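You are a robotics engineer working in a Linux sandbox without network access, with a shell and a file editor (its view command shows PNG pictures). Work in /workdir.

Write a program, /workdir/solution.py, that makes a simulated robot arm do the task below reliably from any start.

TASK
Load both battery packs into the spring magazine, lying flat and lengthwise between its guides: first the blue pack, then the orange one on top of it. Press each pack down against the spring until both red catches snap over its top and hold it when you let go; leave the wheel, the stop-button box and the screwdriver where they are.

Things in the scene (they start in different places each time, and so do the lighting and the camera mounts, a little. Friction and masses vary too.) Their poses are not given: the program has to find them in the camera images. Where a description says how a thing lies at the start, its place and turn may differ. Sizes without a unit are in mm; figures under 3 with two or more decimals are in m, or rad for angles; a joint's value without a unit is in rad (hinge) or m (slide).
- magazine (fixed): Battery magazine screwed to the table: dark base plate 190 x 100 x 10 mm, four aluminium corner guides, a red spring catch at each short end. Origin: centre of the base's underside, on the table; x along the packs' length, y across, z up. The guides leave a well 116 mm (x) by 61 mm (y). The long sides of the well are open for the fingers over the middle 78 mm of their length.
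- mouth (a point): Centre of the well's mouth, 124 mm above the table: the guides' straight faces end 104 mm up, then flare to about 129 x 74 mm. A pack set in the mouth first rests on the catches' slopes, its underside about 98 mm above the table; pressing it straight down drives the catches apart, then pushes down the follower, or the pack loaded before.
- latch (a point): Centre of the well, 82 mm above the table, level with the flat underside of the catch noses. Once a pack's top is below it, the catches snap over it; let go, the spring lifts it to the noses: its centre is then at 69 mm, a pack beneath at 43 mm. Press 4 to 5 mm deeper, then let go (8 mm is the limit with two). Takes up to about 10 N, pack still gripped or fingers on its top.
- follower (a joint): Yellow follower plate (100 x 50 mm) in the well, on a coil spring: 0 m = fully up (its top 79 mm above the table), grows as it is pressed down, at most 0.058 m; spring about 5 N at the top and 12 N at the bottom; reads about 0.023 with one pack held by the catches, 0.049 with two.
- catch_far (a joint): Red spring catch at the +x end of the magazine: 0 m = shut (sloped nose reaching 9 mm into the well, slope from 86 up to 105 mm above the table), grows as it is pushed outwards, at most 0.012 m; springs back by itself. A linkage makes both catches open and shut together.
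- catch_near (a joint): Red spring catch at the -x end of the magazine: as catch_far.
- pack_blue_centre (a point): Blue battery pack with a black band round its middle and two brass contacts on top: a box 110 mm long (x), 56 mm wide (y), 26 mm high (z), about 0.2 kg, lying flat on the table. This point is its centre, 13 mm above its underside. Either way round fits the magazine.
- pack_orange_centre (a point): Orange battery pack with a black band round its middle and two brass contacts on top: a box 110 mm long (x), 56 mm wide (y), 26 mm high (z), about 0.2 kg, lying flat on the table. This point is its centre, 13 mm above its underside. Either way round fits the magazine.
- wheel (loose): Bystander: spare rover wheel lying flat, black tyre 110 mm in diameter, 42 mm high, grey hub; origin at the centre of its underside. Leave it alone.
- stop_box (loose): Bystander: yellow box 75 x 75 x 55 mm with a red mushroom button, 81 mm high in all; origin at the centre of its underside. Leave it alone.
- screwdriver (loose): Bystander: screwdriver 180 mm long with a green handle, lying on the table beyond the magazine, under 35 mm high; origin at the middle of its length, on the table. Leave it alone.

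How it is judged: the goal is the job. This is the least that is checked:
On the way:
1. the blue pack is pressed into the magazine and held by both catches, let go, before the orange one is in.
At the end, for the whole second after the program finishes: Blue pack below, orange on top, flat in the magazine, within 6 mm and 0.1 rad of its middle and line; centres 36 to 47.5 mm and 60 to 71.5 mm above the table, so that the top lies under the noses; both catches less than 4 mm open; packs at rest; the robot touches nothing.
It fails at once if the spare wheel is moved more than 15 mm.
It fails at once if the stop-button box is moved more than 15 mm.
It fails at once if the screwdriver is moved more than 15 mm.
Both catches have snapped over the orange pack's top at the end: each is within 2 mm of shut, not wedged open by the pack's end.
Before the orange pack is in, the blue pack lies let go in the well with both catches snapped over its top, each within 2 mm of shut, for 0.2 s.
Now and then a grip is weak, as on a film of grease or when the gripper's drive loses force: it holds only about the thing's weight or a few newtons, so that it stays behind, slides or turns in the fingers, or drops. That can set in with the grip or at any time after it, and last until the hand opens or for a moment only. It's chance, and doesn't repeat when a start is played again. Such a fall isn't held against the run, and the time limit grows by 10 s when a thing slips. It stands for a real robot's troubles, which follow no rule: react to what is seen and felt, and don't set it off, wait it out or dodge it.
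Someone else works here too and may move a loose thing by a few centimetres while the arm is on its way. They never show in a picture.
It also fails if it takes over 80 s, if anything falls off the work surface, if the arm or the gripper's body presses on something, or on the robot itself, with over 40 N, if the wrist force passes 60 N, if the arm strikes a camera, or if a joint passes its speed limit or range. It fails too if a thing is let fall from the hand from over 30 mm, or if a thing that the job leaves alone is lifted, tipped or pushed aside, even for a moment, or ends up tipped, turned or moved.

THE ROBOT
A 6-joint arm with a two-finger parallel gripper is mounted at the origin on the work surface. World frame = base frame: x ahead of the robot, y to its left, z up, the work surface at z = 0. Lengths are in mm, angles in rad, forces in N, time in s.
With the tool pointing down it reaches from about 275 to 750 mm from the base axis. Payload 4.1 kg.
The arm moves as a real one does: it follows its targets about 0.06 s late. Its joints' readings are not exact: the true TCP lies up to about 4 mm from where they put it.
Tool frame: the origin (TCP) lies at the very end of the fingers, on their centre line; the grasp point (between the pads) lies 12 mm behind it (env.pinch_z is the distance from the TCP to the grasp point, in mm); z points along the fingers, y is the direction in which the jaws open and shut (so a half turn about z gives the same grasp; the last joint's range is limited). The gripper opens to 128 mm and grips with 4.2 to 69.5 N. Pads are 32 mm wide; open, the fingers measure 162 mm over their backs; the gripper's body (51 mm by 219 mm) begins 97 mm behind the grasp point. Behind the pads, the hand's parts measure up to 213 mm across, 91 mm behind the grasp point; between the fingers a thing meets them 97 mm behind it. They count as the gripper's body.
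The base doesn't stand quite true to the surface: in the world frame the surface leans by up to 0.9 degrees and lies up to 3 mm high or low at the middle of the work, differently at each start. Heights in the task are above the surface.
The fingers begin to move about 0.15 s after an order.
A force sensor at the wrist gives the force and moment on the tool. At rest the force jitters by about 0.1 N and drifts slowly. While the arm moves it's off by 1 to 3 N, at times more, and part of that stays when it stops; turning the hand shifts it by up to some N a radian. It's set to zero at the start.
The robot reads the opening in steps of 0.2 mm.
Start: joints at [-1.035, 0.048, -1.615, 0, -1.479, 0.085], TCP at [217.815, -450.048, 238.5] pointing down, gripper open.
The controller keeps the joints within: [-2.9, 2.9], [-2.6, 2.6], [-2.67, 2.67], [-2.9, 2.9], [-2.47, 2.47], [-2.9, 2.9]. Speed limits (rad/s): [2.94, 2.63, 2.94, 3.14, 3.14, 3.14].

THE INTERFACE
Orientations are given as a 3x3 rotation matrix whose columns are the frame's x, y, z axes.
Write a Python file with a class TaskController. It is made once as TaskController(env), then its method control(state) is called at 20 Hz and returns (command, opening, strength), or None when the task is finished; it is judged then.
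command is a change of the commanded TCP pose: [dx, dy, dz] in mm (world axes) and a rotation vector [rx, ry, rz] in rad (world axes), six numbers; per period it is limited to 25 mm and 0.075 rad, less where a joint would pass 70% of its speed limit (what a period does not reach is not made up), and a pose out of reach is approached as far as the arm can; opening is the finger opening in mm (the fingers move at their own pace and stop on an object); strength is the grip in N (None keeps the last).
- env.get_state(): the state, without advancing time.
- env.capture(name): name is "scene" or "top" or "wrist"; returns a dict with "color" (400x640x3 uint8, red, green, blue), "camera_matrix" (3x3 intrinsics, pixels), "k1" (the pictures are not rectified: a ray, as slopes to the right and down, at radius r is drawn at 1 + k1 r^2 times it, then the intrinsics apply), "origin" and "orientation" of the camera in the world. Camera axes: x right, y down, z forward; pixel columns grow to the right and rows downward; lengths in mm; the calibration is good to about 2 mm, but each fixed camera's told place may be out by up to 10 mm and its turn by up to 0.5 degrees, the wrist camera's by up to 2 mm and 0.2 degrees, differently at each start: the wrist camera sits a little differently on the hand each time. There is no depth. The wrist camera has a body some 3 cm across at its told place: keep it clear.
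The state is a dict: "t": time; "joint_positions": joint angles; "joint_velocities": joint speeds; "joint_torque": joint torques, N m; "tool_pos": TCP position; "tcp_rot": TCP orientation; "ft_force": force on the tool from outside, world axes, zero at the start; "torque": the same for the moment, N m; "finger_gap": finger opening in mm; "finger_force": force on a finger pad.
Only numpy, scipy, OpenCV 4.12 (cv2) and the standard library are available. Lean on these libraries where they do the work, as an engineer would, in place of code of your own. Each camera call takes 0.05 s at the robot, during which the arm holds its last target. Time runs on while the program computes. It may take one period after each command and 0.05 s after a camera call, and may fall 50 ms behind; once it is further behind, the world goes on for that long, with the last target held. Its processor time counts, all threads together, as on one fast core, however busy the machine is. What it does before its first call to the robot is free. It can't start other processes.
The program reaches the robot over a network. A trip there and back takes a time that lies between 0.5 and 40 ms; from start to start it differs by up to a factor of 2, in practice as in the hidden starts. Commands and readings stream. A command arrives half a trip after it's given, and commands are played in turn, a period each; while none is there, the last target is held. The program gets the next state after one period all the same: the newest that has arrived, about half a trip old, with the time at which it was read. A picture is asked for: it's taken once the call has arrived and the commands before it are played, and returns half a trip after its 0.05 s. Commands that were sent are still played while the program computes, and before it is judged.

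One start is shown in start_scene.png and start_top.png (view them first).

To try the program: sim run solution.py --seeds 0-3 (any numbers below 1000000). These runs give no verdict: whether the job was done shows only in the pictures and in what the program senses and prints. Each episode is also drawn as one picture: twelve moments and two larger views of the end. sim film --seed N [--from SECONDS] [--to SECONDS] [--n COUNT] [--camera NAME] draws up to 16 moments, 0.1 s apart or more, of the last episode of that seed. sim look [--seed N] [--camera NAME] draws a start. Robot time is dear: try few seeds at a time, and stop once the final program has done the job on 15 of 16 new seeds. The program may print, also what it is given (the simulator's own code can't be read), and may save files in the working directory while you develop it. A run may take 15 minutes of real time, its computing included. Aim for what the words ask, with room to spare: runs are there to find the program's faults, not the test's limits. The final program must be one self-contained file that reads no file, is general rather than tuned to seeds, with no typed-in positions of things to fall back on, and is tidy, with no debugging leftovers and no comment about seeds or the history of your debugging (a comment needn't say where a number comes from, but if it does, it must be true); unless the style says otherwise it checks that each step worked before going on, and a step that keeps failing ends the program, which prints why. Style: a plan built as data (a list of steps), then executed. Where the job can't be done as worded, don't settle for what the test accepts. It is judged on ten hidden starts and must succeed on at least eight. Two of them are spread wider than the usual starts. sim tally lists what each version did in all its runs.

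View /workdir/start_scene.png

View /workdir/start_top.png

```bash
cd /workdir; ls -la; sim --help; sim run --help; sim look --help; sim film --help; nproc; python3 -V
```

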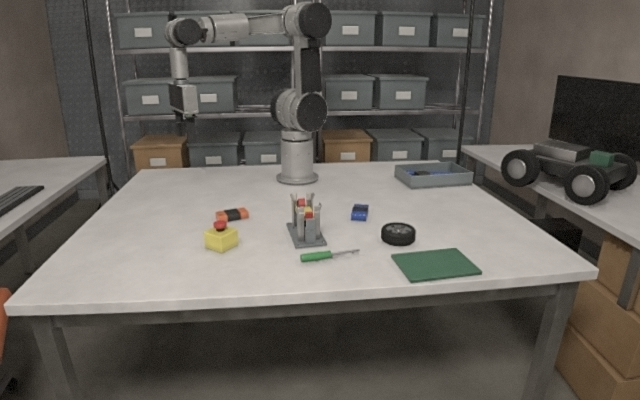

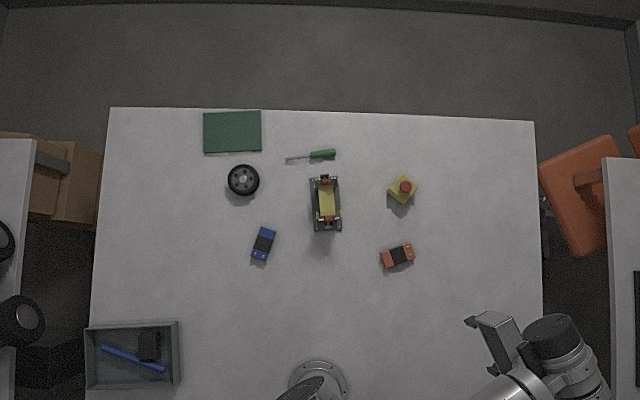

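```text
total 700
drwxr-xr-x  3 agent agent   4096 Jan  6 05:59 .
drwxr-xr-x 23 root  root    4096 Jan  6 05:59 ..
drwxr-xr-x  2 agent agent   4096 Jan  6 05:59 pics
-rw-r--r--  1 agent agent 326750 Jan  1  1970 start_scene.png
-rw-r--r--  1 agent agent 373922 Jan  1  1970 start_top.png
usage: sim [-h] {run,look,film,tally} ...

positional arguments:
  {run,look,film,tally}

options:
  -h, --help            show this help message and exit
usage: sim run [-h] [--seeds SEEDS] [--film] program

positional arguments:
  program

options:
  -h, --help     show this help message and exit
  --seeds SEEDS
  --film
usage: sim look [-h] [--seed SEED] [--camera CAMERA]

options:
  -h, --help       show this help message and exit
  --seed SEED
  --camera CAMERA
usage: sim film [-h] [--seed SEED] [--from START] [--to STOP] [--n N]
                [--camera CAMERA]

options:
  -h, --help       show this help message and exit
  --seed SEED
  --from START
  --to STOP
  --n N
  --camera CAMERA
4
Python 3.13.15
```

```bash
cd /workdir; for s in 1 2 3 4; do sim look --seed $s --camera top; done; sim look --seed 1 --camera wrist; ls pics; python3 -c "import cv2,scipy,matplotlib;print(cv2.__version__,scipy.__version__)"
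```

```text
picture: /workdir/pics/look_1.png
picture: /workdir/pics/look_2.png
picture: /workdir/pics/look_3.png
picture: /workdir/pics/look_4.png
picture: /workdir/pics/look_5.png
look_1.png
look_2.png
look_3.png
look_4.png
look_5.png
Traceback (most recent call last):
  File "<string>", line 1, in <module>
    import cv2,scipy,matplotlib;print(cv2.__version__,scipy.__version__)
    ^^^^^^^^^^^^^^^^^^^^^^^^^^^
ModuleNotFoundError: No module named 'matplotlib'
```

```bash
cd /workdir; python3 -c "
import cv2,numpy as np
I=[cv2.imread(f'pics/look_{i}.png') for i in range(1,6)];print([i.shape for i in I])
I.append(cv2.resize(cv2.imread('start_scene.png')[180:260,245:373],(640,400),interpolation=cv2.INTER_CUBIC))
I=[cv2.resize(i,(640,400)) for i in I]
cv2.imwrite('m.png',np.vstack([np.hstack(I[i:i+2]) for i in (0,2,4)]))"
```

View /workdir/m.png

```text
[(400, 640, 3), (400, 640, 3), (400, 640, 3), (400, 640, 3), (400, 640, 3)]
```

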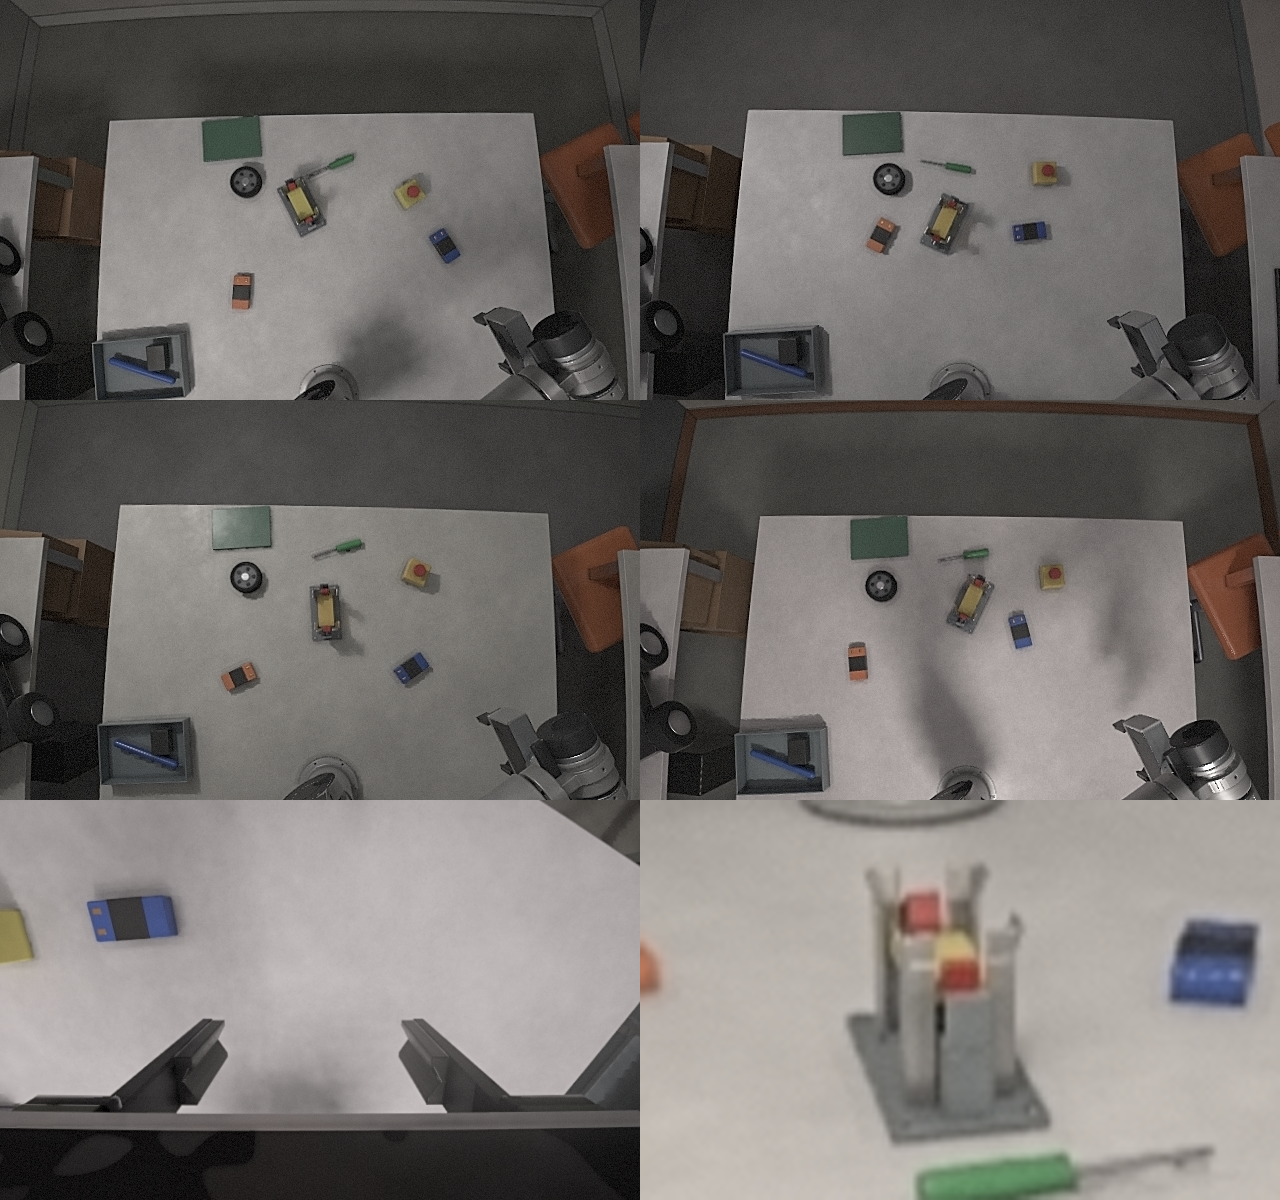

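```bash
cd /workdir; mkdir -p d; cat > p0.py <<'E'
import numpy as np, pickle
np.set_printoptions(precision=4,suppress=True)
class TaskController:
    def __init__(s,env):
        s.env=env
        print(env.get_state(), env.pinch_z)
        for n in ("top","scene","wrist"):
            c=env.capture(n); print(n,{k:v for k,v in c.items() if k!='color'})
        st=env.get_state(); R=np.array(st['tcp_rot'])
        print(R.T@(c['origin']-np.array(st['tool_pos'])), R.T@c['orientation'])
    def control(s,st): return None
E
sim run p0.py --seeds 1
```

```text
seed 1: ran (1.52 s)
  peaks (forces smoothed over 0.04 s; joint_speed as a share of its limit): {'wrist_N': 0.03, 'joint_speed': 0.0}
  printed:
    {'t': 0.0, 'joint_positions': array([-1.0351,  0.0482, -1.6145,  0.0001, -1.4789,  0.0849]), 'joint_velocities': array([-0.0002,  0.0002, -0.0005,  0.0003,  0.0008,  0.0008]), 'joint_torque': array([  0.3602, -36.3634,  32.1933,  -1.4045,   0.0758,   0.0365]), 'tool_pos': array([ 217.8267, -450.0211,  238.4932]), 'tcp_rot': array([[ 0.4357, -0.9001,  0.    ],
           [-0.9001, -0.4357,  0.0001],
           [-0.0001, -0.0001, -1.    ]]), 'ft_force': array([0., 0., 0.]), 'torque': array([0.0119, 0.0079, 0.0045]), 'finger_force': 0.0, 'finger_gap': 128.554} 11.5
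    top {'camera_matrix': array([[361.3181,   0.    , 317.6838],
           [  0.    , 361.3181, 205.9752],
           [  0.    ,   0.    ,   1.    ]]), 'k1': -0.07696775539060262, 'origin': array([ 459.7801,   33.821 , 1250.5474]), 'orientation': array([[-0.0202, -0.9914,  0.1296],
           [-0.9998,  0.0206,  0.0013],
           [-0.004 , -0.1295, -0.9916]])}
    scene {'camera_matrix': array([[414.9372,   0.    , 318.6444],
           [  0.    , 414.9372, 201.0796],
           [  0.    ,   0.    ,   1.    ]]), 'k1': -0.1007641974869983, 'origin': array([1852.7404, -150.9564,  543.3973]), 'orientation': array([[ 0.1468,  0.3399, -0.9289],
           [ 0.9891, -0.0443,  0.1401],
           [ 0.0064, -0.9394, -0.3427]])}
    wrist {'camera_matrix': array([[281.9373,   0.    , 316.1875],
           [  0.    , 281.9373, 197.0652],
           [  0.    ,   0.    ,   1.    ]]), 'k1': -0.01845780524128192, 'origin': array([ 252.8054, -525.2355,  431.6965]), 'orientation': array([[-0.8997, -0.4202, -0.1181],
           [-0.4365,  0.8665,  0.2422],
           [ 0.0005,  0.2695, -0.963 ]])}
    [  82.929     1.2888 -193.2151] [[ 0.0008 -0.963  -0.2694]
     [ 1.      0.0006  0.0008]
     [-0.0006 -0.2694  0.963 ]]
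1 run
```

```bash
cd /workdir; cat > p1.py <<'E'
import numpy as np, pickle, cv2
from scipy.spatial.transform import Rotation as Rot
def down(y): 
    c,s=np.cos(y),np.sin(y); return np.array([[c,s,0],[s,-c,0],[0,0,-1.]])
def bp(c,uv,z):
    p=cv2.undistortPoints(np.float64(uv).reshape(-1,1,2),c['camera_matrix'],np.array([c['k1'],0,0,0])).reshape(2)
    d=c['orientation']@[*p,1]; return c['origin']+d*(z-c['origin'][2])/d[2]
class TaskController:
    def __init__(s,env):
        s.env=env; s.st=env.get_state(); s.p=s.st['tool_pos'].copy(); s.R=s.st['tcp_rot'].copy(); s.o=100; s.L=[]; s.g=s.run()
    def control(s,st):
        s.st=st; return next(s.g,None)
    def move(s,p,y,v=300):
        d=np.array(p)-s.p; r=Rot.from_matrix(down(y)@s.R.T).as_rotvec()
        n=int(max(np.linalg.norm(d)/v,np.linalg.norm(r)/0.8)*20)+6
        w=np.diff(0.5-0.5*np.cos(np.linspace(0,np.pi,n+1)))
        for k in w: yield np.r_[d,r]*k,s.o,40
        s.p=np.array(p,float); s.R=down(y)
        for k in range(6): yield np.zeros(6),s.o,40
        print(s.st['t'],s.st['tool_pos']-s.p,s.st['ft_force'],s.st['joint_positions'].round(2))
    def snap(s,n='wrist'):
        c=s.env.capture(n); c['st']=s.env.get_state(); s.L.append(c); return c
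    def run(s):
        c=s.snap('top'); s.snap('scene')
        m=bp(c,(300,204),79); a=bp(c,(292,186),90)-bp(c,(308,222),90); y=np.arctan2(a[1],a[0]); print(m,y)
        u=np.array([np.cos(y),np.sin(y),0])
        b=bp(c,(444,245),26); a=bp(c,(436,232),26)-bp(c,(452,260),26); yb=np.arctan2(a[1],a[0]); print(b,yb)
        ub=np.array([np.cos(yb),np.sin(yb),0])
        for off,z in ((-50,140),(0,40)):
            yield from s.move(b+ub*off+[0,0,z],yb); s.snap()
        yield from s.move(b+[0,0,160],yb)
        for off,z in ((-80,130),(-80,70),(-40,70),(0,70)):
            yield from s.move(m+u*off+[0,0,z],y); s.snap()
        s.snap('top'); s.snap('scene')
        yield from s.move(m+[0,0,70],y-1.57); s.snap()
        o=bp(c,(242,290),26)
        yield from s.move(o+[-30,0,140],0); s.snap()
        pickle.dump(s.L,open('d/p1.pkl','wb'))
E
sim run p1.py --seeds 1; python3 -c "
import cv2,numpy as np,pickle
L=pickle.load(open('d/p1.pkl','rb'));I=[c['color'][...,::-1] for c in L[2:]]
cv2.imwrite('m.png',np.vstack([np.hstack(I[i:i+2]) for i in range(0,10,2)]))"
```

View /workdir/m.png

```text
seed 1: ran (15.6 s)
  peaks (forces smoothed over 0.04 s; joint_speed as a share of its limit): {'wrist_N': 1.98, 'joint_speed': 0.35}
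  printed:
    [620.59424759  93.13690961  79.        ] 0.40002730728579194
    [ 477.0540774  -391.33505492   26.        ] 0.4770582477454671
    2.6833 [0.38001379 0.13718598 0.33870637] [1.14523296 7.8788798  0.11320012] [-0.69  0.35 -1.42  0.   -1.37 -1.17]
    3.7167 [ 1.27595688 -0.98738416  3.18728074] [1.09918877 7.7403238  0.35817012] [-0.62  0.47 -1.47  0.   -1.2  -1.1 ]
    4.7917 [-1.70678851  0.96774514 -2.78275661] [ 0.72678714  7.96945681 -0.27599567] [-0.62  0.39 -1.33  0.   -1.42 -1.1 ]
    6.8917 [-0.2027492  -0.67022906 -0.02028674] [1.24293012 7.3263668  0.05055068] [ 0.19  0.19 -1.52  0.   -1.43 -0.21]
    7.7667 [1.73288781 0.18164734 1.99424564] [1.46277378 7.32149714 0.76656573] [ 0.19  0.23 -1.6  -0.   -1.31 -0.21]
    8.5417 [-2.43217061 -0.14325424 -0.11405549] [ 0.70042728  7.80829224 -0.34117295] [ 0.2   0.33 -1.49 -0.   -1.33 -0.2 ]
    9.3167 [-2.84688741 -0.99861391  0.05906724] [ 0.917112    7.64599238 -0.21532768] [ 0.22  0.43 -1.35 -0.   -1.36 -0.18]
    12.0917 [-0.2027019  -0.10430332  0.02755617] [-0.01986636 -0.2320012  -0.03173641] [ 0.22  0.44 -1.34 -0.   -1.36  1.39]
    14.2167 [ 0.21404206 -0.58305057 -0.52673232] [ 2.23854344  5.40884823 -0.11623539] [ 0.85 -0.12 -1.93  0.   -1.33  0.86]
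seed 1 drawn, picture: /workdir/pics/film_2_1.png
1 run
```

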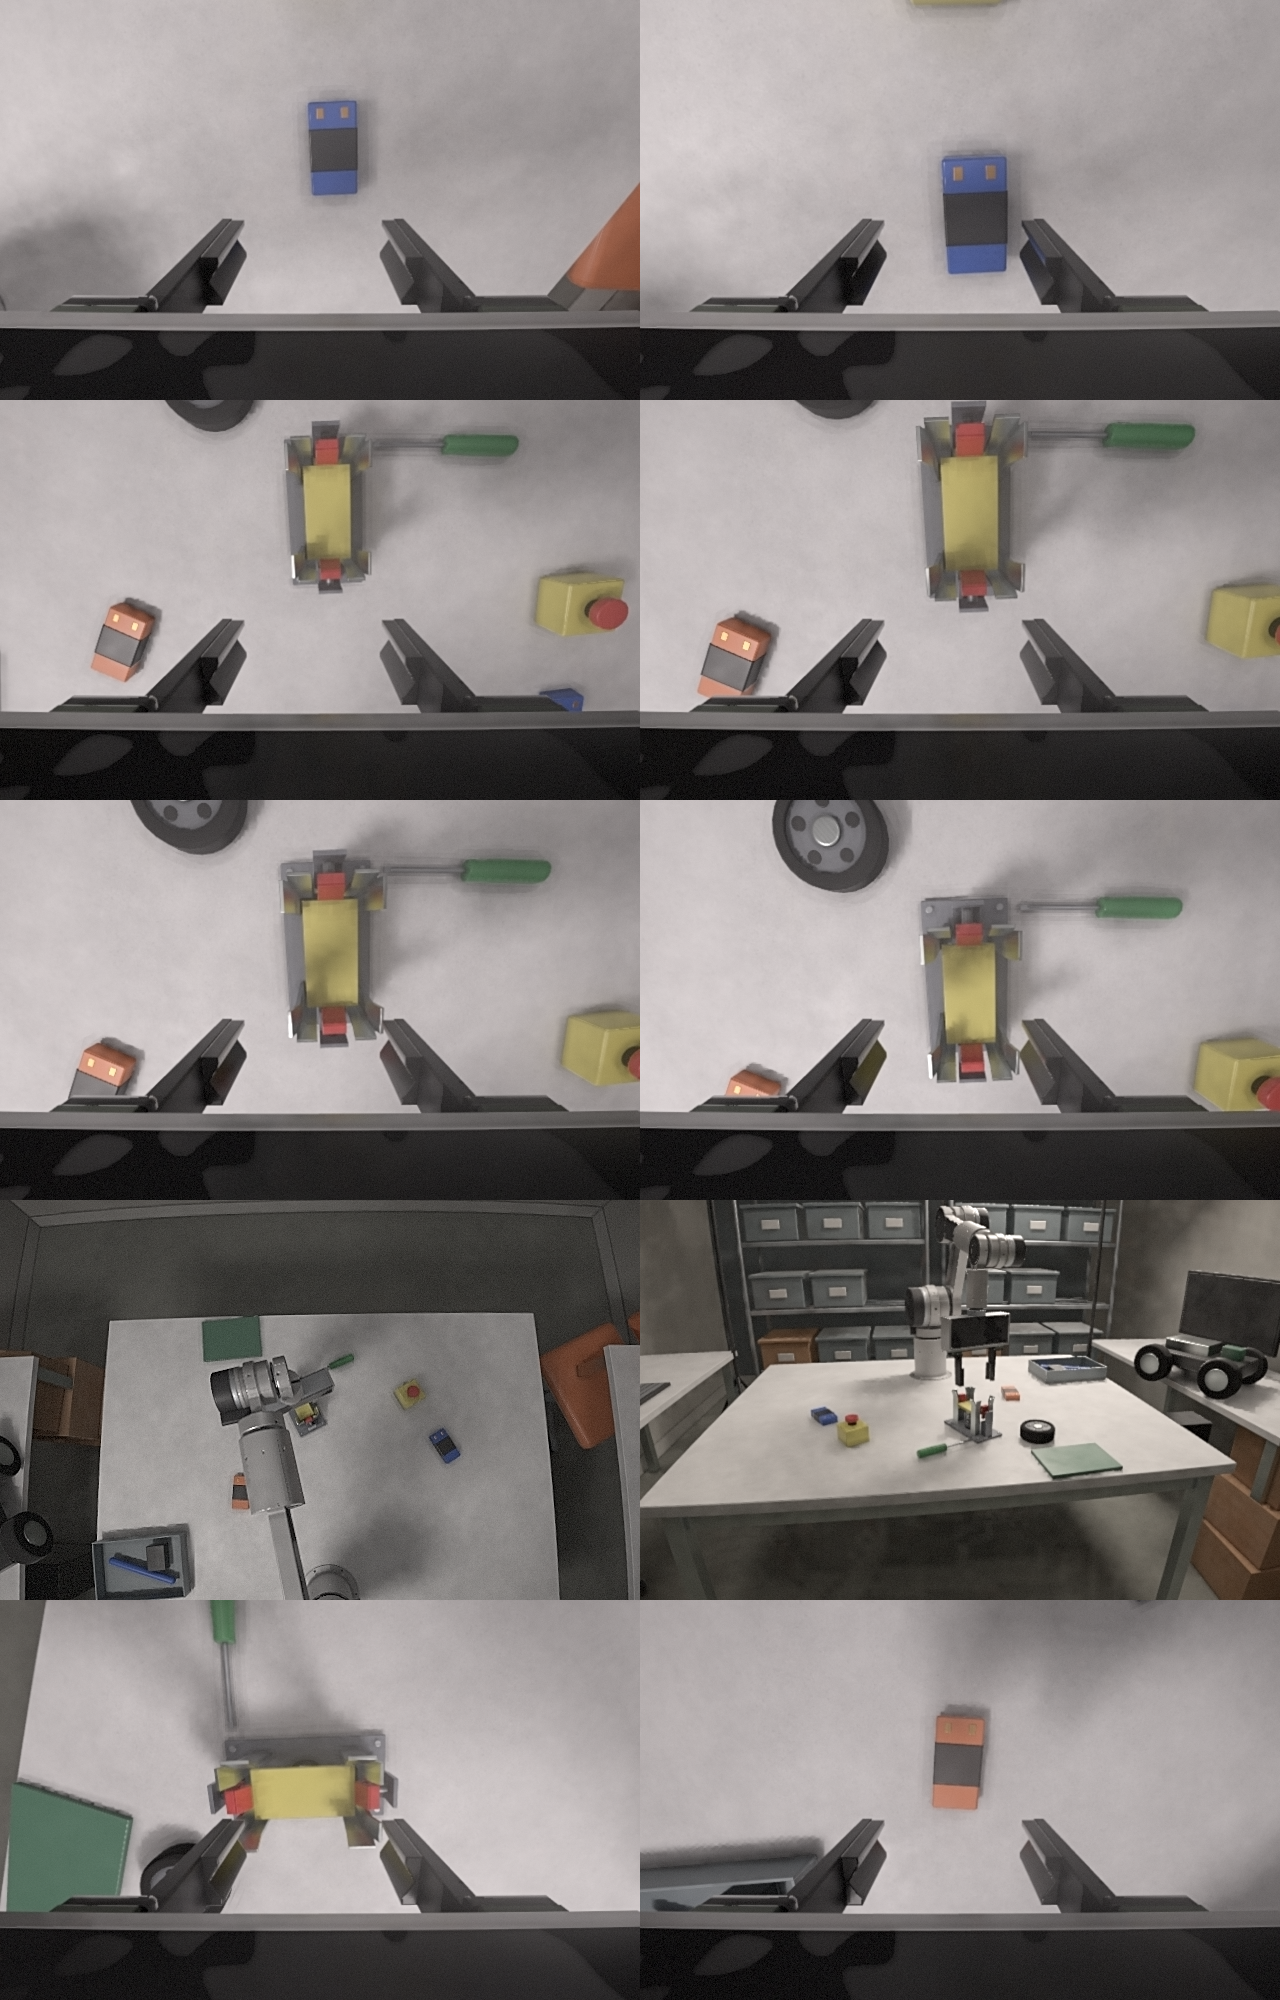

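```bash
cd /workdir; python3 -c "
import cv2,numpy as np,pickle
L=pickle.load(open('d/p1.pkl','rb'));I=[c['color'][...,::-1] for c in L]
def cr(i,x,y): return cv2.resize(I[i][y:y+220,x:x+140],None,fx=4,fy=4,interpolation=cv2.INTER_CUBIC)
cv2.imwrite('m.png',np.vstack([np.hstack([cr(6,260,0),cr(7,260,40),cr(8,260,80)]),np.hstack([cr(3,260,100),cr(12,250,60),cv2.resize(np.rot90(I[11][120:260,190:410]),None,fx=4,fy=4,interpolation=cv2.INTER_CUBIC)])]))
for c in L[2:9]:
  s=c['st'];print(s['t'],s['tool_pos'],s['tcp_rot'].T@(c['origin']-s['tool_pos']),s['finger_gap'])
"
```

View /workdir/m.png

```text
Traceback (most recent call last):
  File "<string>", line 5, in <module>
    cv2.imwrite('m.png',np.vstack([np.hstack([cr(6,260,0),cr(7,260,40),cr(8,260,80)]),np.hstack([cr(3,260,100),cr(12,250,60),cv2.resize(np.rot90(I[11][120:260,190:410]),None,fx=4,fy=4,interpolation=cv2.INTER_CUBIC)])]))
                                                                                                               ~~^^^^^^^^^^^
  File "<string>", line 4, in cr
    def cr(i,x,y): return cv2.resize(I[i][y:y+220,x:x+140],None,fx=4,fy=4,interpolation=cv2.INTER_CUBIC)
                                     ~^^^
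IndexError: list index out of range
```

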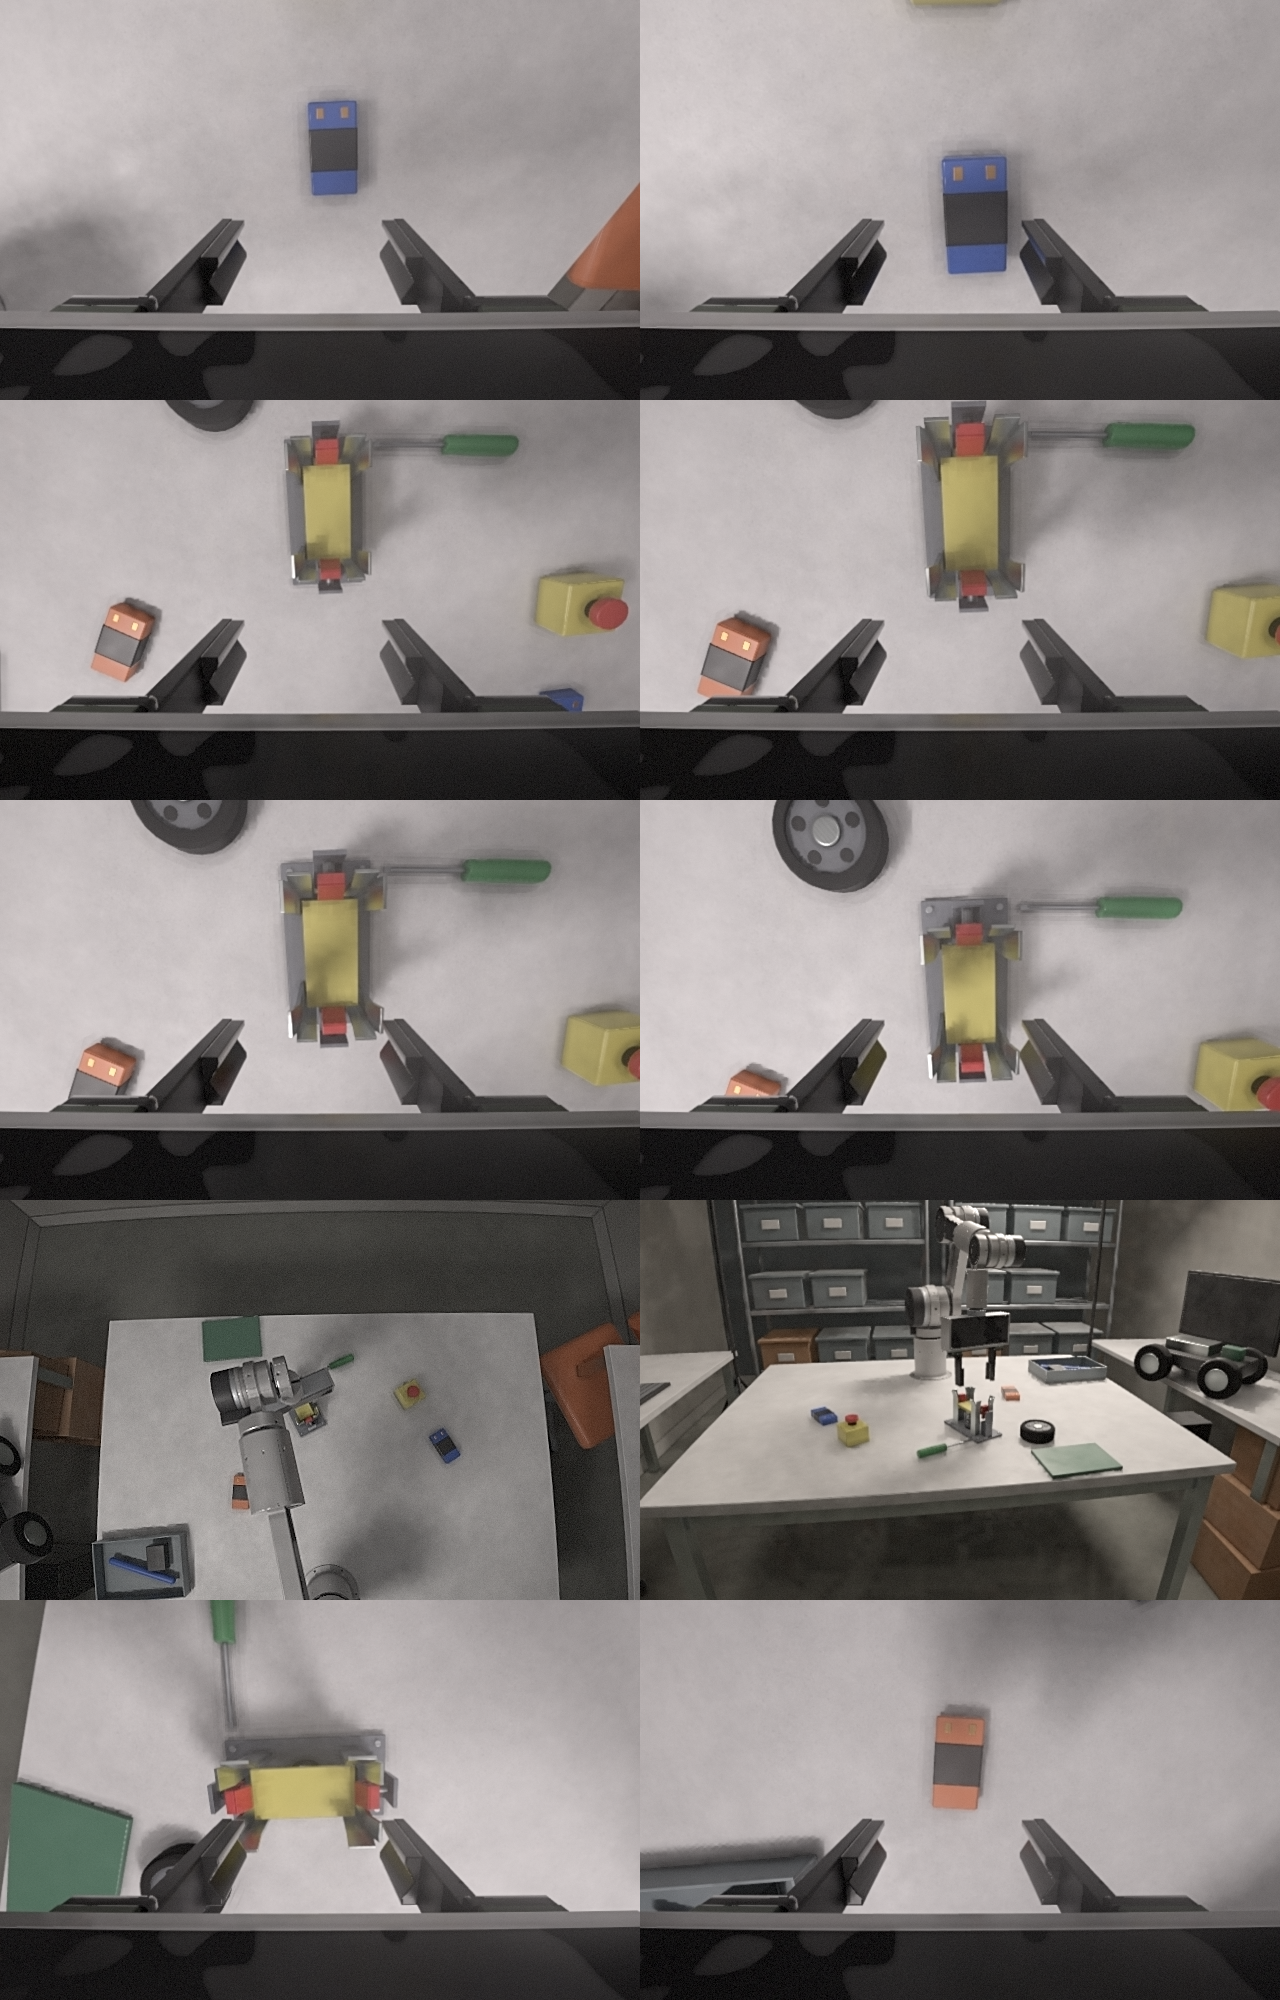

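```bash
cd /workdir; python3 -c "
import cv2,numpy as np,pickle
L=pickle.load(open('d/p1.pkl','rb'));I=[c['color'][...,::-1] for c in L]
def cr(i,x,y): return cv2.resize(I[i][y:y+220,x:x+140],None,fx=4,fy=4,interpolation=cv2.INTER_CUBIC)
cv2.imwrite('m.png',np.vstack([np.hstack([cr(5,260,0),cr(6,260,40),cr(7,260,80)]),np.hstack([cr(3,260,100),cr(11,250,60),cv2.resize(np.rot90(I[10][120:260,190:410]),None,fx=4,fy=4,interpolation=cv2.INTER_CUBIC)])]))
for c in L[2:8]:
  s=c['st'];print(s['t'],s['tool_pos'],s['tcp_rot'].T@(c['origin']-s['tool_pos']),s['finger_gap'],s['joint_velocities'].round(3))
"
```

View /workdir/m.png

```text
2.7667 [ 433.01646259 -414.19767179  166.42763457] [  82.95103283    1.27448551 -193.18926597] 100.09700000000001 [-0.001  0.    -0.001 -0.    -0.002 -0.   ]
3.7917 [ 478.64602236 -392.66410836   70.08500879] [  82.93642379    1.18786823 -192.79489908] 100.09700000000001 [-0.001 -0.002 -0.001 -0.001 -0.001  0.001]
6.9667 [546.6934611   61.23905192 208.97823013] [  82.94442882    1.25782111 -193.20472566] 100.09700000000001 [-0.    -0.    -0.     0.     0.001 -0.   ]
7.8417 [548.82471758  62.21307788 151.48395874] [  82.94795185    1.30150748 -192.95274433] 100.09700000000001 [ 0.    -0.004 -0.     0.     0.    -0.   ]
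8.6167 [581.98018647  77.55163043 150.90023269] [  82.85452866    1.26244558 -191.8721977 ] 100.09700000000001 [ 0.    -0.016  0.011  0.    -0.     0.   ]
9.4 [618.43254513  92.28090112 151.09417055] [  82.83614393    1.26133564 -191.80258211] 100.09700000000001 [-0.001 -0.01   0.012 -0.    -0.     0.   ]
```

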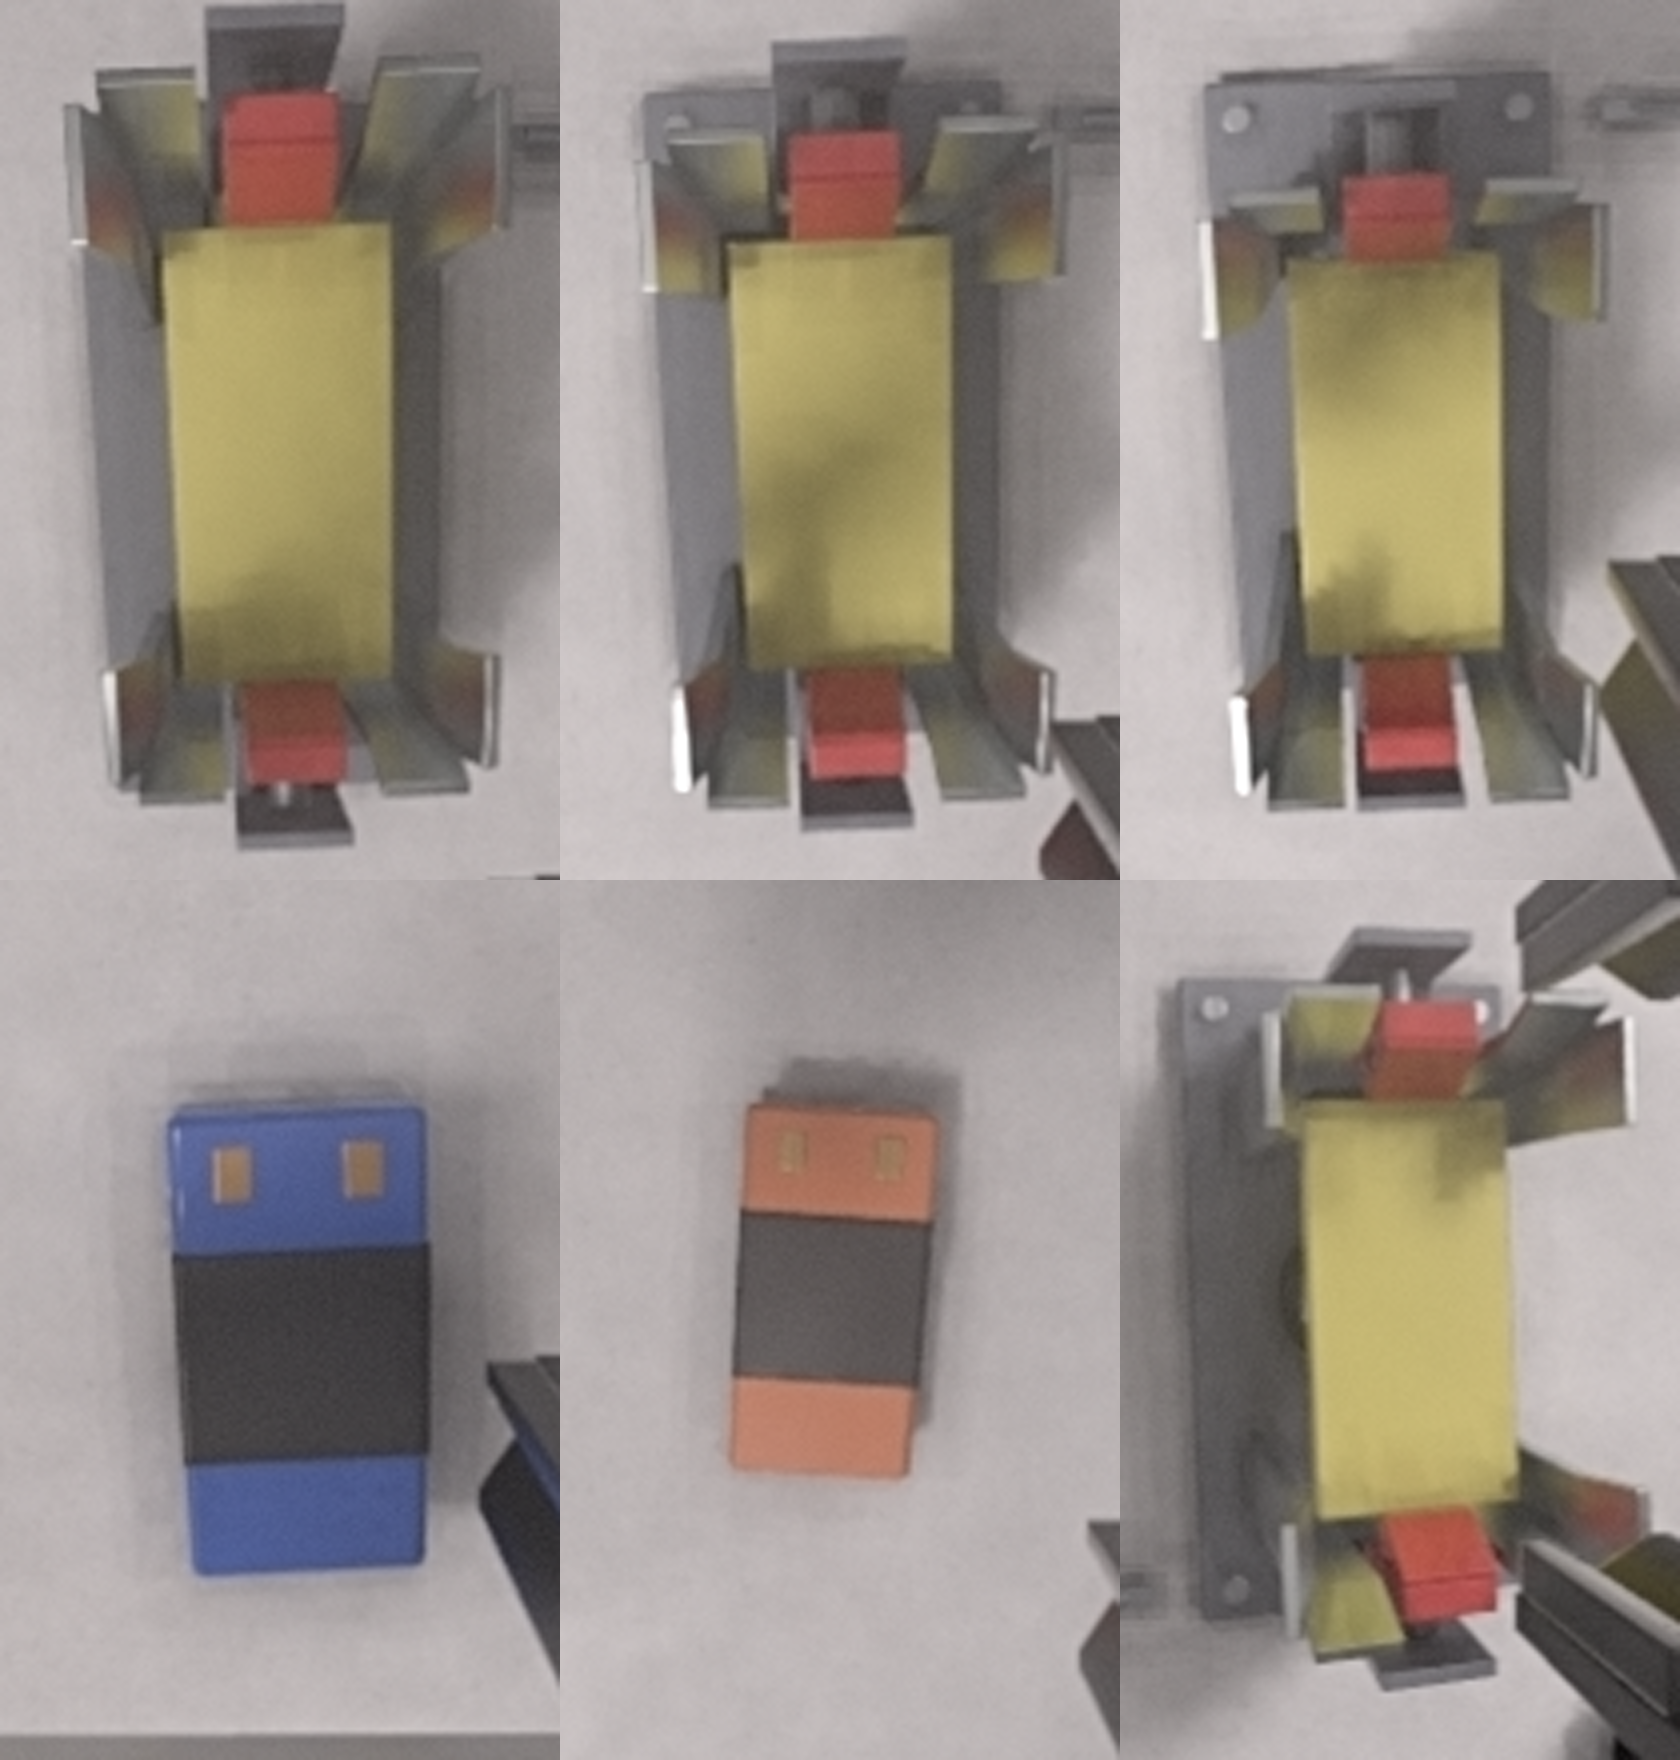

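```bash
cd /workdir; cat > vis.py <<'E'
"""Load the blue and then the orange battery pack into the spring magazine.

The top camera finds things roughly, the wrist camera fits their edges, and the
force sensor guides the press. Units are mm, rad, N and s.
"""
from collections import namedtuple
from itertools import combinations, product

import cv2
import numpy as np
from scipy.ndimage import gaussian_filter1d
from scipy.optimize import least_squares
from scipy.spatial.transform import Rotation

cv2.setNumThreads(1)

UP = np.array([0.0, 0.0, 1.0])

# Packs
PACK_HALF = np.array([55.0, 28.0, 13.0])
BAND_HALF = 25.0
EDGE_RADIUS = 2.0

# Magazine; heights are above the table
FOLLOWER_HALF = (50.0, 25.0)
FOLLOWER_TOP = 79.0
LATCH = 82.0
CATCH_TOP = 105.0
MOUTH = 124.0

# Gripper: the edge of its body that bounds the wrist camera's view (tool x and z)
BODY_EDGE = (27.0, -119.0)

# Colour name: (middle hue, hue tolerance, RGB weights that make it stand out from grey)
COLOURS = {
    "blue": (113, 12, (-0.5, -0.5, 1.0)),
    "orange": (10, 6, (1.0, 0.0, -1.0)),
    "yellow": (27, 8, (0.0, 1.0, -1.0)),
    "red": (0, 7, (1.0, -1.0, 0.0)),
}


# ---------------------------------------------------------------- geometry

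class Pose(namedtuple("Pose", "pos rot")):
    """A frame: its origin and its 3x3 orientation."""

    def point(self, local):
        return np.asarray(local, float) @ self.rot.T + self.pos

    def local(self, point):
        return (np.asarray(point, float) - self.pos) @ self.rot

    def inverse(self):
        return Pose(-self.pos @ self.rot, self.rot.T)

    def __matmul__(self, other):
        return Pose(self.point(other.pos), self.rot @ other.rot)

    @property
    def yaw(self):
        return np.arctan2(self.rot[1, 0], self.rot[0, 0])


def turn(rotvec):
    return cv2.Rodrigues(np.asarray(rotvec, float))[0]


def rotvec(rot):
    return Rotation.from_matrix(rot).as_rotvec()


def pointing_down(yaw):
    return turn(yaw * UP) @ np.diag([1.0, -1.0, -1.0])


def wrap(angle, period=2 * np.pi):
    return (angle + period / 2) % period - period / 2


def unit(vectors):
    return vectors / np.linalg.norm(vectors, axis=-1, keepdims=True)


# ---------------------------------------------------------------- vision

class View:
    """A picture with its camera model; `tool` is the hand's pose for a wrist picture."""

    def __init__(self, shot, tool=None):
        self.rgb = np.ascontiguousarray(shot["color"])
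        self.matrix = np.asarray(shot["camera_matrix"], float)
        self.k1 = shot["k1"]
        self.camera = Pose(np.asarray(shot["origin"], float), np.asarray(shot["orientation"], float))
        self.tool = tool

    def project(self, points):
        local = self.camera.local(points)
        slope = local[..., :2] / np.maximum(local[..., 2:], 1.0)
        slope = slope * (1 + self.k1 * np.minimum((slope ** 2).sum(-1, keepdims=True), 3.0))
        return slope * np.diag(self.matrix)[:2] + self.matrix[:2, 2]

    def rays(self, pixels):
        slope = cv2.undistortPoints(np.reshape(pixels, (-1, 1, 2)).astype(float), self.matrix,
                                    np.array([self.k1, 0, 0, 0]))[:, 0]
        return np.c_[slope, np.ones(len(slope))] @ self.camera.rot.T

    def sees(self, points):
        """Which points are in the picture and not behind the gripper's body."""
        pixels = self.project(points)
        seen = ((pixels > 3) & (pixels < np.array(self.rgb.shape[1::-1]) - 4)).all(-1)
        if self.tool is not None:
            eye = self.tool.local(self.camera.pos)
            ray = self.tool.local(points) - eye
            seen &= eye[0] + ray[:, 0] / ray[:, 2] * (BODY_EDGE[1] - eye[2]) > BODY_EDGE[0]
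        return seen

    def mask(self, colour):
        middle, tolerance, _ = COLOURS[colour]
        hue, saturation, value = cv2.split(cv2.cvtColor(cv2.GaussianBlur(self.rgb, (3, 3), 0), cv2.COLOR_RGB2HSV))
        near = np.abs(wrap(np.arange(256) - middle, 180)) <= tolerance
        return (near[hue] & (saturation > 70) & (value > 35)).astype(np.uint8)

    def contrast(self, colour):
        return cv2.transform(self.rgb.astype(np.float32), np.float32([COLOURS[colour][2]]))


def sample(image, pixels):
    return cv2.remap(image.astype(np.float32, copy=False), pixels.astype(np.float32), None, cv2.INTER_LINEAR)


def find_pattern(view, patches, height, centre, half_size, cell=4.0):
    """Search a level plane for coloured rectangles (colour, x from, x to, half width), mirrored in x.

    Returns the best pose and its overlap score, 0 to 1.
    """
    axes = [np.arange(c - h, c + h, cell) for c, h in zip(centre, half_size)]
    plane = np.stack(np.meshgrid(*axes, [height]), -1)[:, :, 0]
    pixels = view.project(plane)
    seen = np.dstack([sample(view.mask(patch[0]), pixels) for patch in patches])
    margin = int(76 / cell)
    ticks = cell * np.arange(-margin, margin + 1)
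    window = np.stack(np.meshgrid(ticks, ticks), -1)
    disc = (np.linalg.norm(window, axis=-1) <= ticks[-1]).astype(np.float32)
    nearby = cv2.matchTemplate(seen.sum(-1), disc, cv2.TM_CCORR)
    best, best_score = None, -1.0
    for yaw in np.linspace(-np.pi / 2, np.pi / 2, 24, endpoint=False):
        x, y = np.moveaxis(np.abs(window @ turn(yaw * UP)[:2, :2]), -1, 0)
        template = np.dstack([np.clip(np.minimum.reduce([x - x0, x1 - x, half - y]) / cell + 0.5, 0, 1)
                              for _, x0, x1, half in patches]).astype(np.float32)
        overlap = 2 * cv2.matchTemplate(seen, template, cv2.TM_CCORR) / (nearby + template.sum())
        _, score, _, (column, row) = cv2.minMaxLoc(overlap)
        if score > best_score:
            best, best_score = Pose(plane[row + margin, column + margin], turn(yaw * UP)), score
    return best, best_score


# Points on a thing's edges, in its own frame: where they are, the edge's direction,
# a direction away from the coloured side, and the edge's rounding radius.
Edges = namedtuple("Edges", "points along outward radius")
Fit = namedtuple("Fit", "pose support")


def as_edges(rows):
    return Edges(*(np.array(column, float) for column in zip(*rows)))


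def pack_edges(eye):
    """The outline of a pack's two coloured ends as seen from `eye`."""
    axis = np.eye(3)
    core = PACK_HALF - EDGE_RADIUS
    ends = np.linspace(BAND_HALF + 4, PACK_HALF[0] - 5, 7)
    stations = (np.r_[-ends, ends], np.linspace(-23, 23, 11), np.linspace(-8, 8, 3))
    facing = {(i, s): s * eye[i] > core[i] for i, s in product(range(3), (-1, 1))}
    rows = []
    for (i, j), si, sj in product(combinations(range(3), 2), (-1, 1), (-1, 1)):
        if facing[i, si] != facing[j, sj]:
            k = 3 - i - j
            outward = si * axis[i] + sj * axis[j]
            rows += [(outward * core + t * axis[k], axis[k], outward, EDGE_RADIUS) for t in stations[k]]
    for i, si, end in product((1, 2), (-1, 1), (-1, 1)):
        if si * eye[i] - PACK_HALF[i] > 0.3 * np.linalg.norm(eye):
            middle = end * BAND_HALF * axis[0] + si * PACK_HALF * axis[i]
            rows += [(middle + t * axis[3 - i], axis[3 - i], -end * axis[0], 0) for t in stations[3 - i]]
    return as_edges(rows)


def follower_edges(_eye):
    """The outline of the follower, clear of the catches, in the magazine's frame."""
    length, width = FOLLOWER_HALF
    rows = [((t, s * width, FOLLOWER_TOP), (1, 0, 0), (0, s, 0), 0)
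            for s in (-1, 1) for t in np.linspace(-44, 44, 20)]
    rows += [((s * length, side * t, FOLLOWER_TOP), (0, 1, 0), (s, 0, 0), 0)
             for s in (-1, 1) for side in (-1, 1) for t in np.linspace(16, 22, 5)]
    return as_edges(rows)


def match_edges(view, image, model, pose, reach):
    """Look across each model edge, `reach` pixels each way, for where the colour falls off."""
    edges = model(pose.local(view.camera.pos))
    points = pose.point(edges.points)
    pixels = view.project(points)
    normal = unit(view.project(pose.point(edges.points + edges.along)) - pixels) @ [[0, 1], [-1, 0]]
    away = view.project(pose.point(edges.points + edges.outward)) - pixels
    normal *= np.where((normal * away).sum(1, keepdims=True) < 0, -1, 1)
    rounding = edges.radius * view.matrix[0, 0] / view.camera.local(points)[:, 2]
    step = 0.2
    offsets = np.arange(-reach, reach + step / 2, step)
    lines = pixels[:, None] + (offsets + rounding[:, None])[..., None] * normal[:, None]
    fall = -gaussian_filter1d(sample(image, lines), 0.9 / step, order=1, mode="nearest") / step
    visible = view.sees(points)
    found = visible & (fall.max(1) > 4.0)
    targets = pixels + offsets[fall.argmax(1), None] * normal
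    return edges.points[found], targets[found], normal[found], visible.sum()


def fit_edges(views, colour, model, guess, spread, reaches=(12, 7, 4, 3)):
    """Refine a pose until the model's edges lie on the pictures' edges.

    `spread` says how far the guess may be out along and about its own axes. The support
    of the fit is the share of the edge points in view that were found in place.
    """
    images = [view.contrast(colour) for view in views]
    spread = np.asarray(spread, float)

    def moved(x):
        return guess @ Pose(x[:3] * spread[:3], turn(x[3:] * spread[3:]))

    def errors(x, matches):
        pose = moved(x)
        return np.concatenate([((view.project(pose.point(points)) - targets) * normal).sum(1)
                               for view, (points, targets, normal, _) in zip(views, matches)])

    x = np.zeros(6)
    for reach in reaches:
        matches = [match_edges(view, image, model, moved(x), reach) for view, image in zip(views, images)]
        x = least_squares(lambda x: np.r_[errors(x, matches), 0.5 * x], x, bounds=(-3, 3),
                          loss="cauchy", f_scale=reach / 5, max_nfev=8, ftol=1e-3).x
    in_view = max(sum(match[3] for match in matches), 40 * len(views))
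    return Fit(moved(x), (np.abs(errors(x, matches)) < 1.0).sum() / in_view)
E
cat > t1.py <<'E'
from vis import *
import pickle,time
np.set_printoptions(precision=2,suppress=True)
L=pickle.load(open('d/p1.pkl','rb'))
V=[View(c,Pose(c['st']['tool_pos'],c['st']['tcp_rot']) if c['camera_matrix'][0,0]<300 else None) for c in L]
MP=[('yellow',-50,50,25),('red',50,70,13)]
def show(f): return f"{f.pose.pos} {rotvec(f.pose.rot)*57.3} {f.support:.2f}"
t=time.time();m,s=find_pattern(V[0],MP,85,(480,0),(400,700));print(m.pos,m.yaw,s,time.time()-t)
for i in (4,5,6,7,10):
    g,s=find_pattern(V[i],MP,82,m.pos,(130,130));g=Pose(g.pos-82*UP,g.rot)
    t=time.time();f=fit_edges([V[i]],'yellow',follower_edges,g,(10,10,10,.005,.005,.2));print(i,s,show(f),time.time()-t)
print(show(fit_edges([V[i] for i in (4,5,6,7)],'yellow',follower_edges,g,(10,10,10,.02,.02,.2))))
for col,ids in (('blue',(2,3)),('orange',(4,5,11))):
    P=[(col,25,55,28)]
    m,s=find_pattern(V[0],P,22,(480,0),(400,700));print(col,m.pos,m.yaw,s)
    for i in ids:
        g,s=find_pattern(V[i],P,22,m.pos,(150,150));g=Pose(g.pos-9*UP,g.rot)
        for tl in (.005,.3):
            t=time.time();f=fit_edges([V[i]],col,pack_edges,g,(10,10,10,tl,tl,.2));print(i,s,show(f),time.time()-t)
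    print(show(fit_edges([V[i] for i in ids],col,pack_edges,g,(10,10,10,.01,.01,.2))))
    v=V[ids[-1]];p,tg,n,_=match_edges(v,v.contrast(col),pack_edges,f.pose,3);e=((tg-v.project(f.pose.point(p)))*n).sum(1)
    for nm,k in (('band',abs(abs(p[:,0])-25)<.1),('end',abs(p[:,0])>52),('side',abs(p[:,1])>25)): print(nm,e[k].mean(),e[k].std())
E
python3 t1.py
```

```text
[628.  92.  85.] 0.5235987755982987 0.8473915457725525 0.22460603713989258
4 0.9085935354232788 [633.37  82.73  -1.51] [-0.05 -0.01 25.25] 0.98 0.044913291931152344
5 0.9054358005523682 [633.19  82.43  -2.02] [-0.03  0.   25.28] 0.98 0.035793304443359375
6 0.8984941244125366 [633.04  82.76  -2.1 ] [ 0.03 -0.   25.31] 1.00 0.030757904052734375
7 0.8967970013618469 [633.04  82.95  -1.43] [-0.   -0.09 25.28] 1.00 0.030627727508544922
10 0.853913426399231 [635.33  85.88  -0.96] [ 0.84  0.24 25.26] 0.92 0.03802657127380371
[633.5   82.57  -1.66] [-0.16 -0.29 25.3 ] 0.99
blue [ 476. -396.   22.] 0.5235987755982987 0.7932181358337402
2 0.8426053524017334 [ 484.7  -411.47   10.11] [ 0.04 -0.04 30.02] 1.00 0.03469657897949219
2 0.8426053524017334 [ 484.68 -411.23   10.64] [ 0.87 -0.4  30.08] 0.99 0.04389381408691406
3 0.8739655613899231 [ 482.19 -412.08    8.31] [-0.19  0.85 29.91] 0.91 0.04050040245056152
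3 0.8739655613899231 [ 481.81 -412.33    7.2 ] [-0.57  2.01 29.9 ] 1.00 0.03680706024169922
[ 484.26 -410.91   12.81] [ 0.68 -0.26 29.9 ] 0.89
band -0.2545454545454545 0.10756508696544795
end -0.3285714285714246 0.37877353095894123
side 0.23529411764705727 0.28063201039709296
orange [336. 296.  22.] 0.0 0.8460791110992432
4 0.7824618220329285 [340.55 294.61   9.15] [ 0.05  0.53 -3.95] 0.94 0.03439497947692871
4 0.7824618220329285 [339.83 295.13   8.21] [-0.16  0.96 -3.76] 0.95 0.03775644302368164
5 0.6877555251121521 [340.99 293.81  10.69] [ 0.09  0.56 -3.91] 0.83 0.03556704521179199
5 0.6877555251121521 [340.53 294.12  10.17] [ 0.28  0.79 -3.83] 0.83 0.034351348876953125
11 0.8997066020965576 [341.37 290.93  11.09] [ 0.01 -0.02 -3.87] 1.00 0.034592390060424805
11 0.8997066020965576 [341.15 291.29  10.6 ] [ 2.4   1.25 -4.03] 1.00 0.03641390800476074
[341.75 292.9   11.44] [ 1.72  0.08 -4.18] 0.82
band 0.11818181818181904 0.09833321660356407
end 0.1000000000000028 0.10000000000000281
side -0.07142857142856915 0.12205719636167482
```

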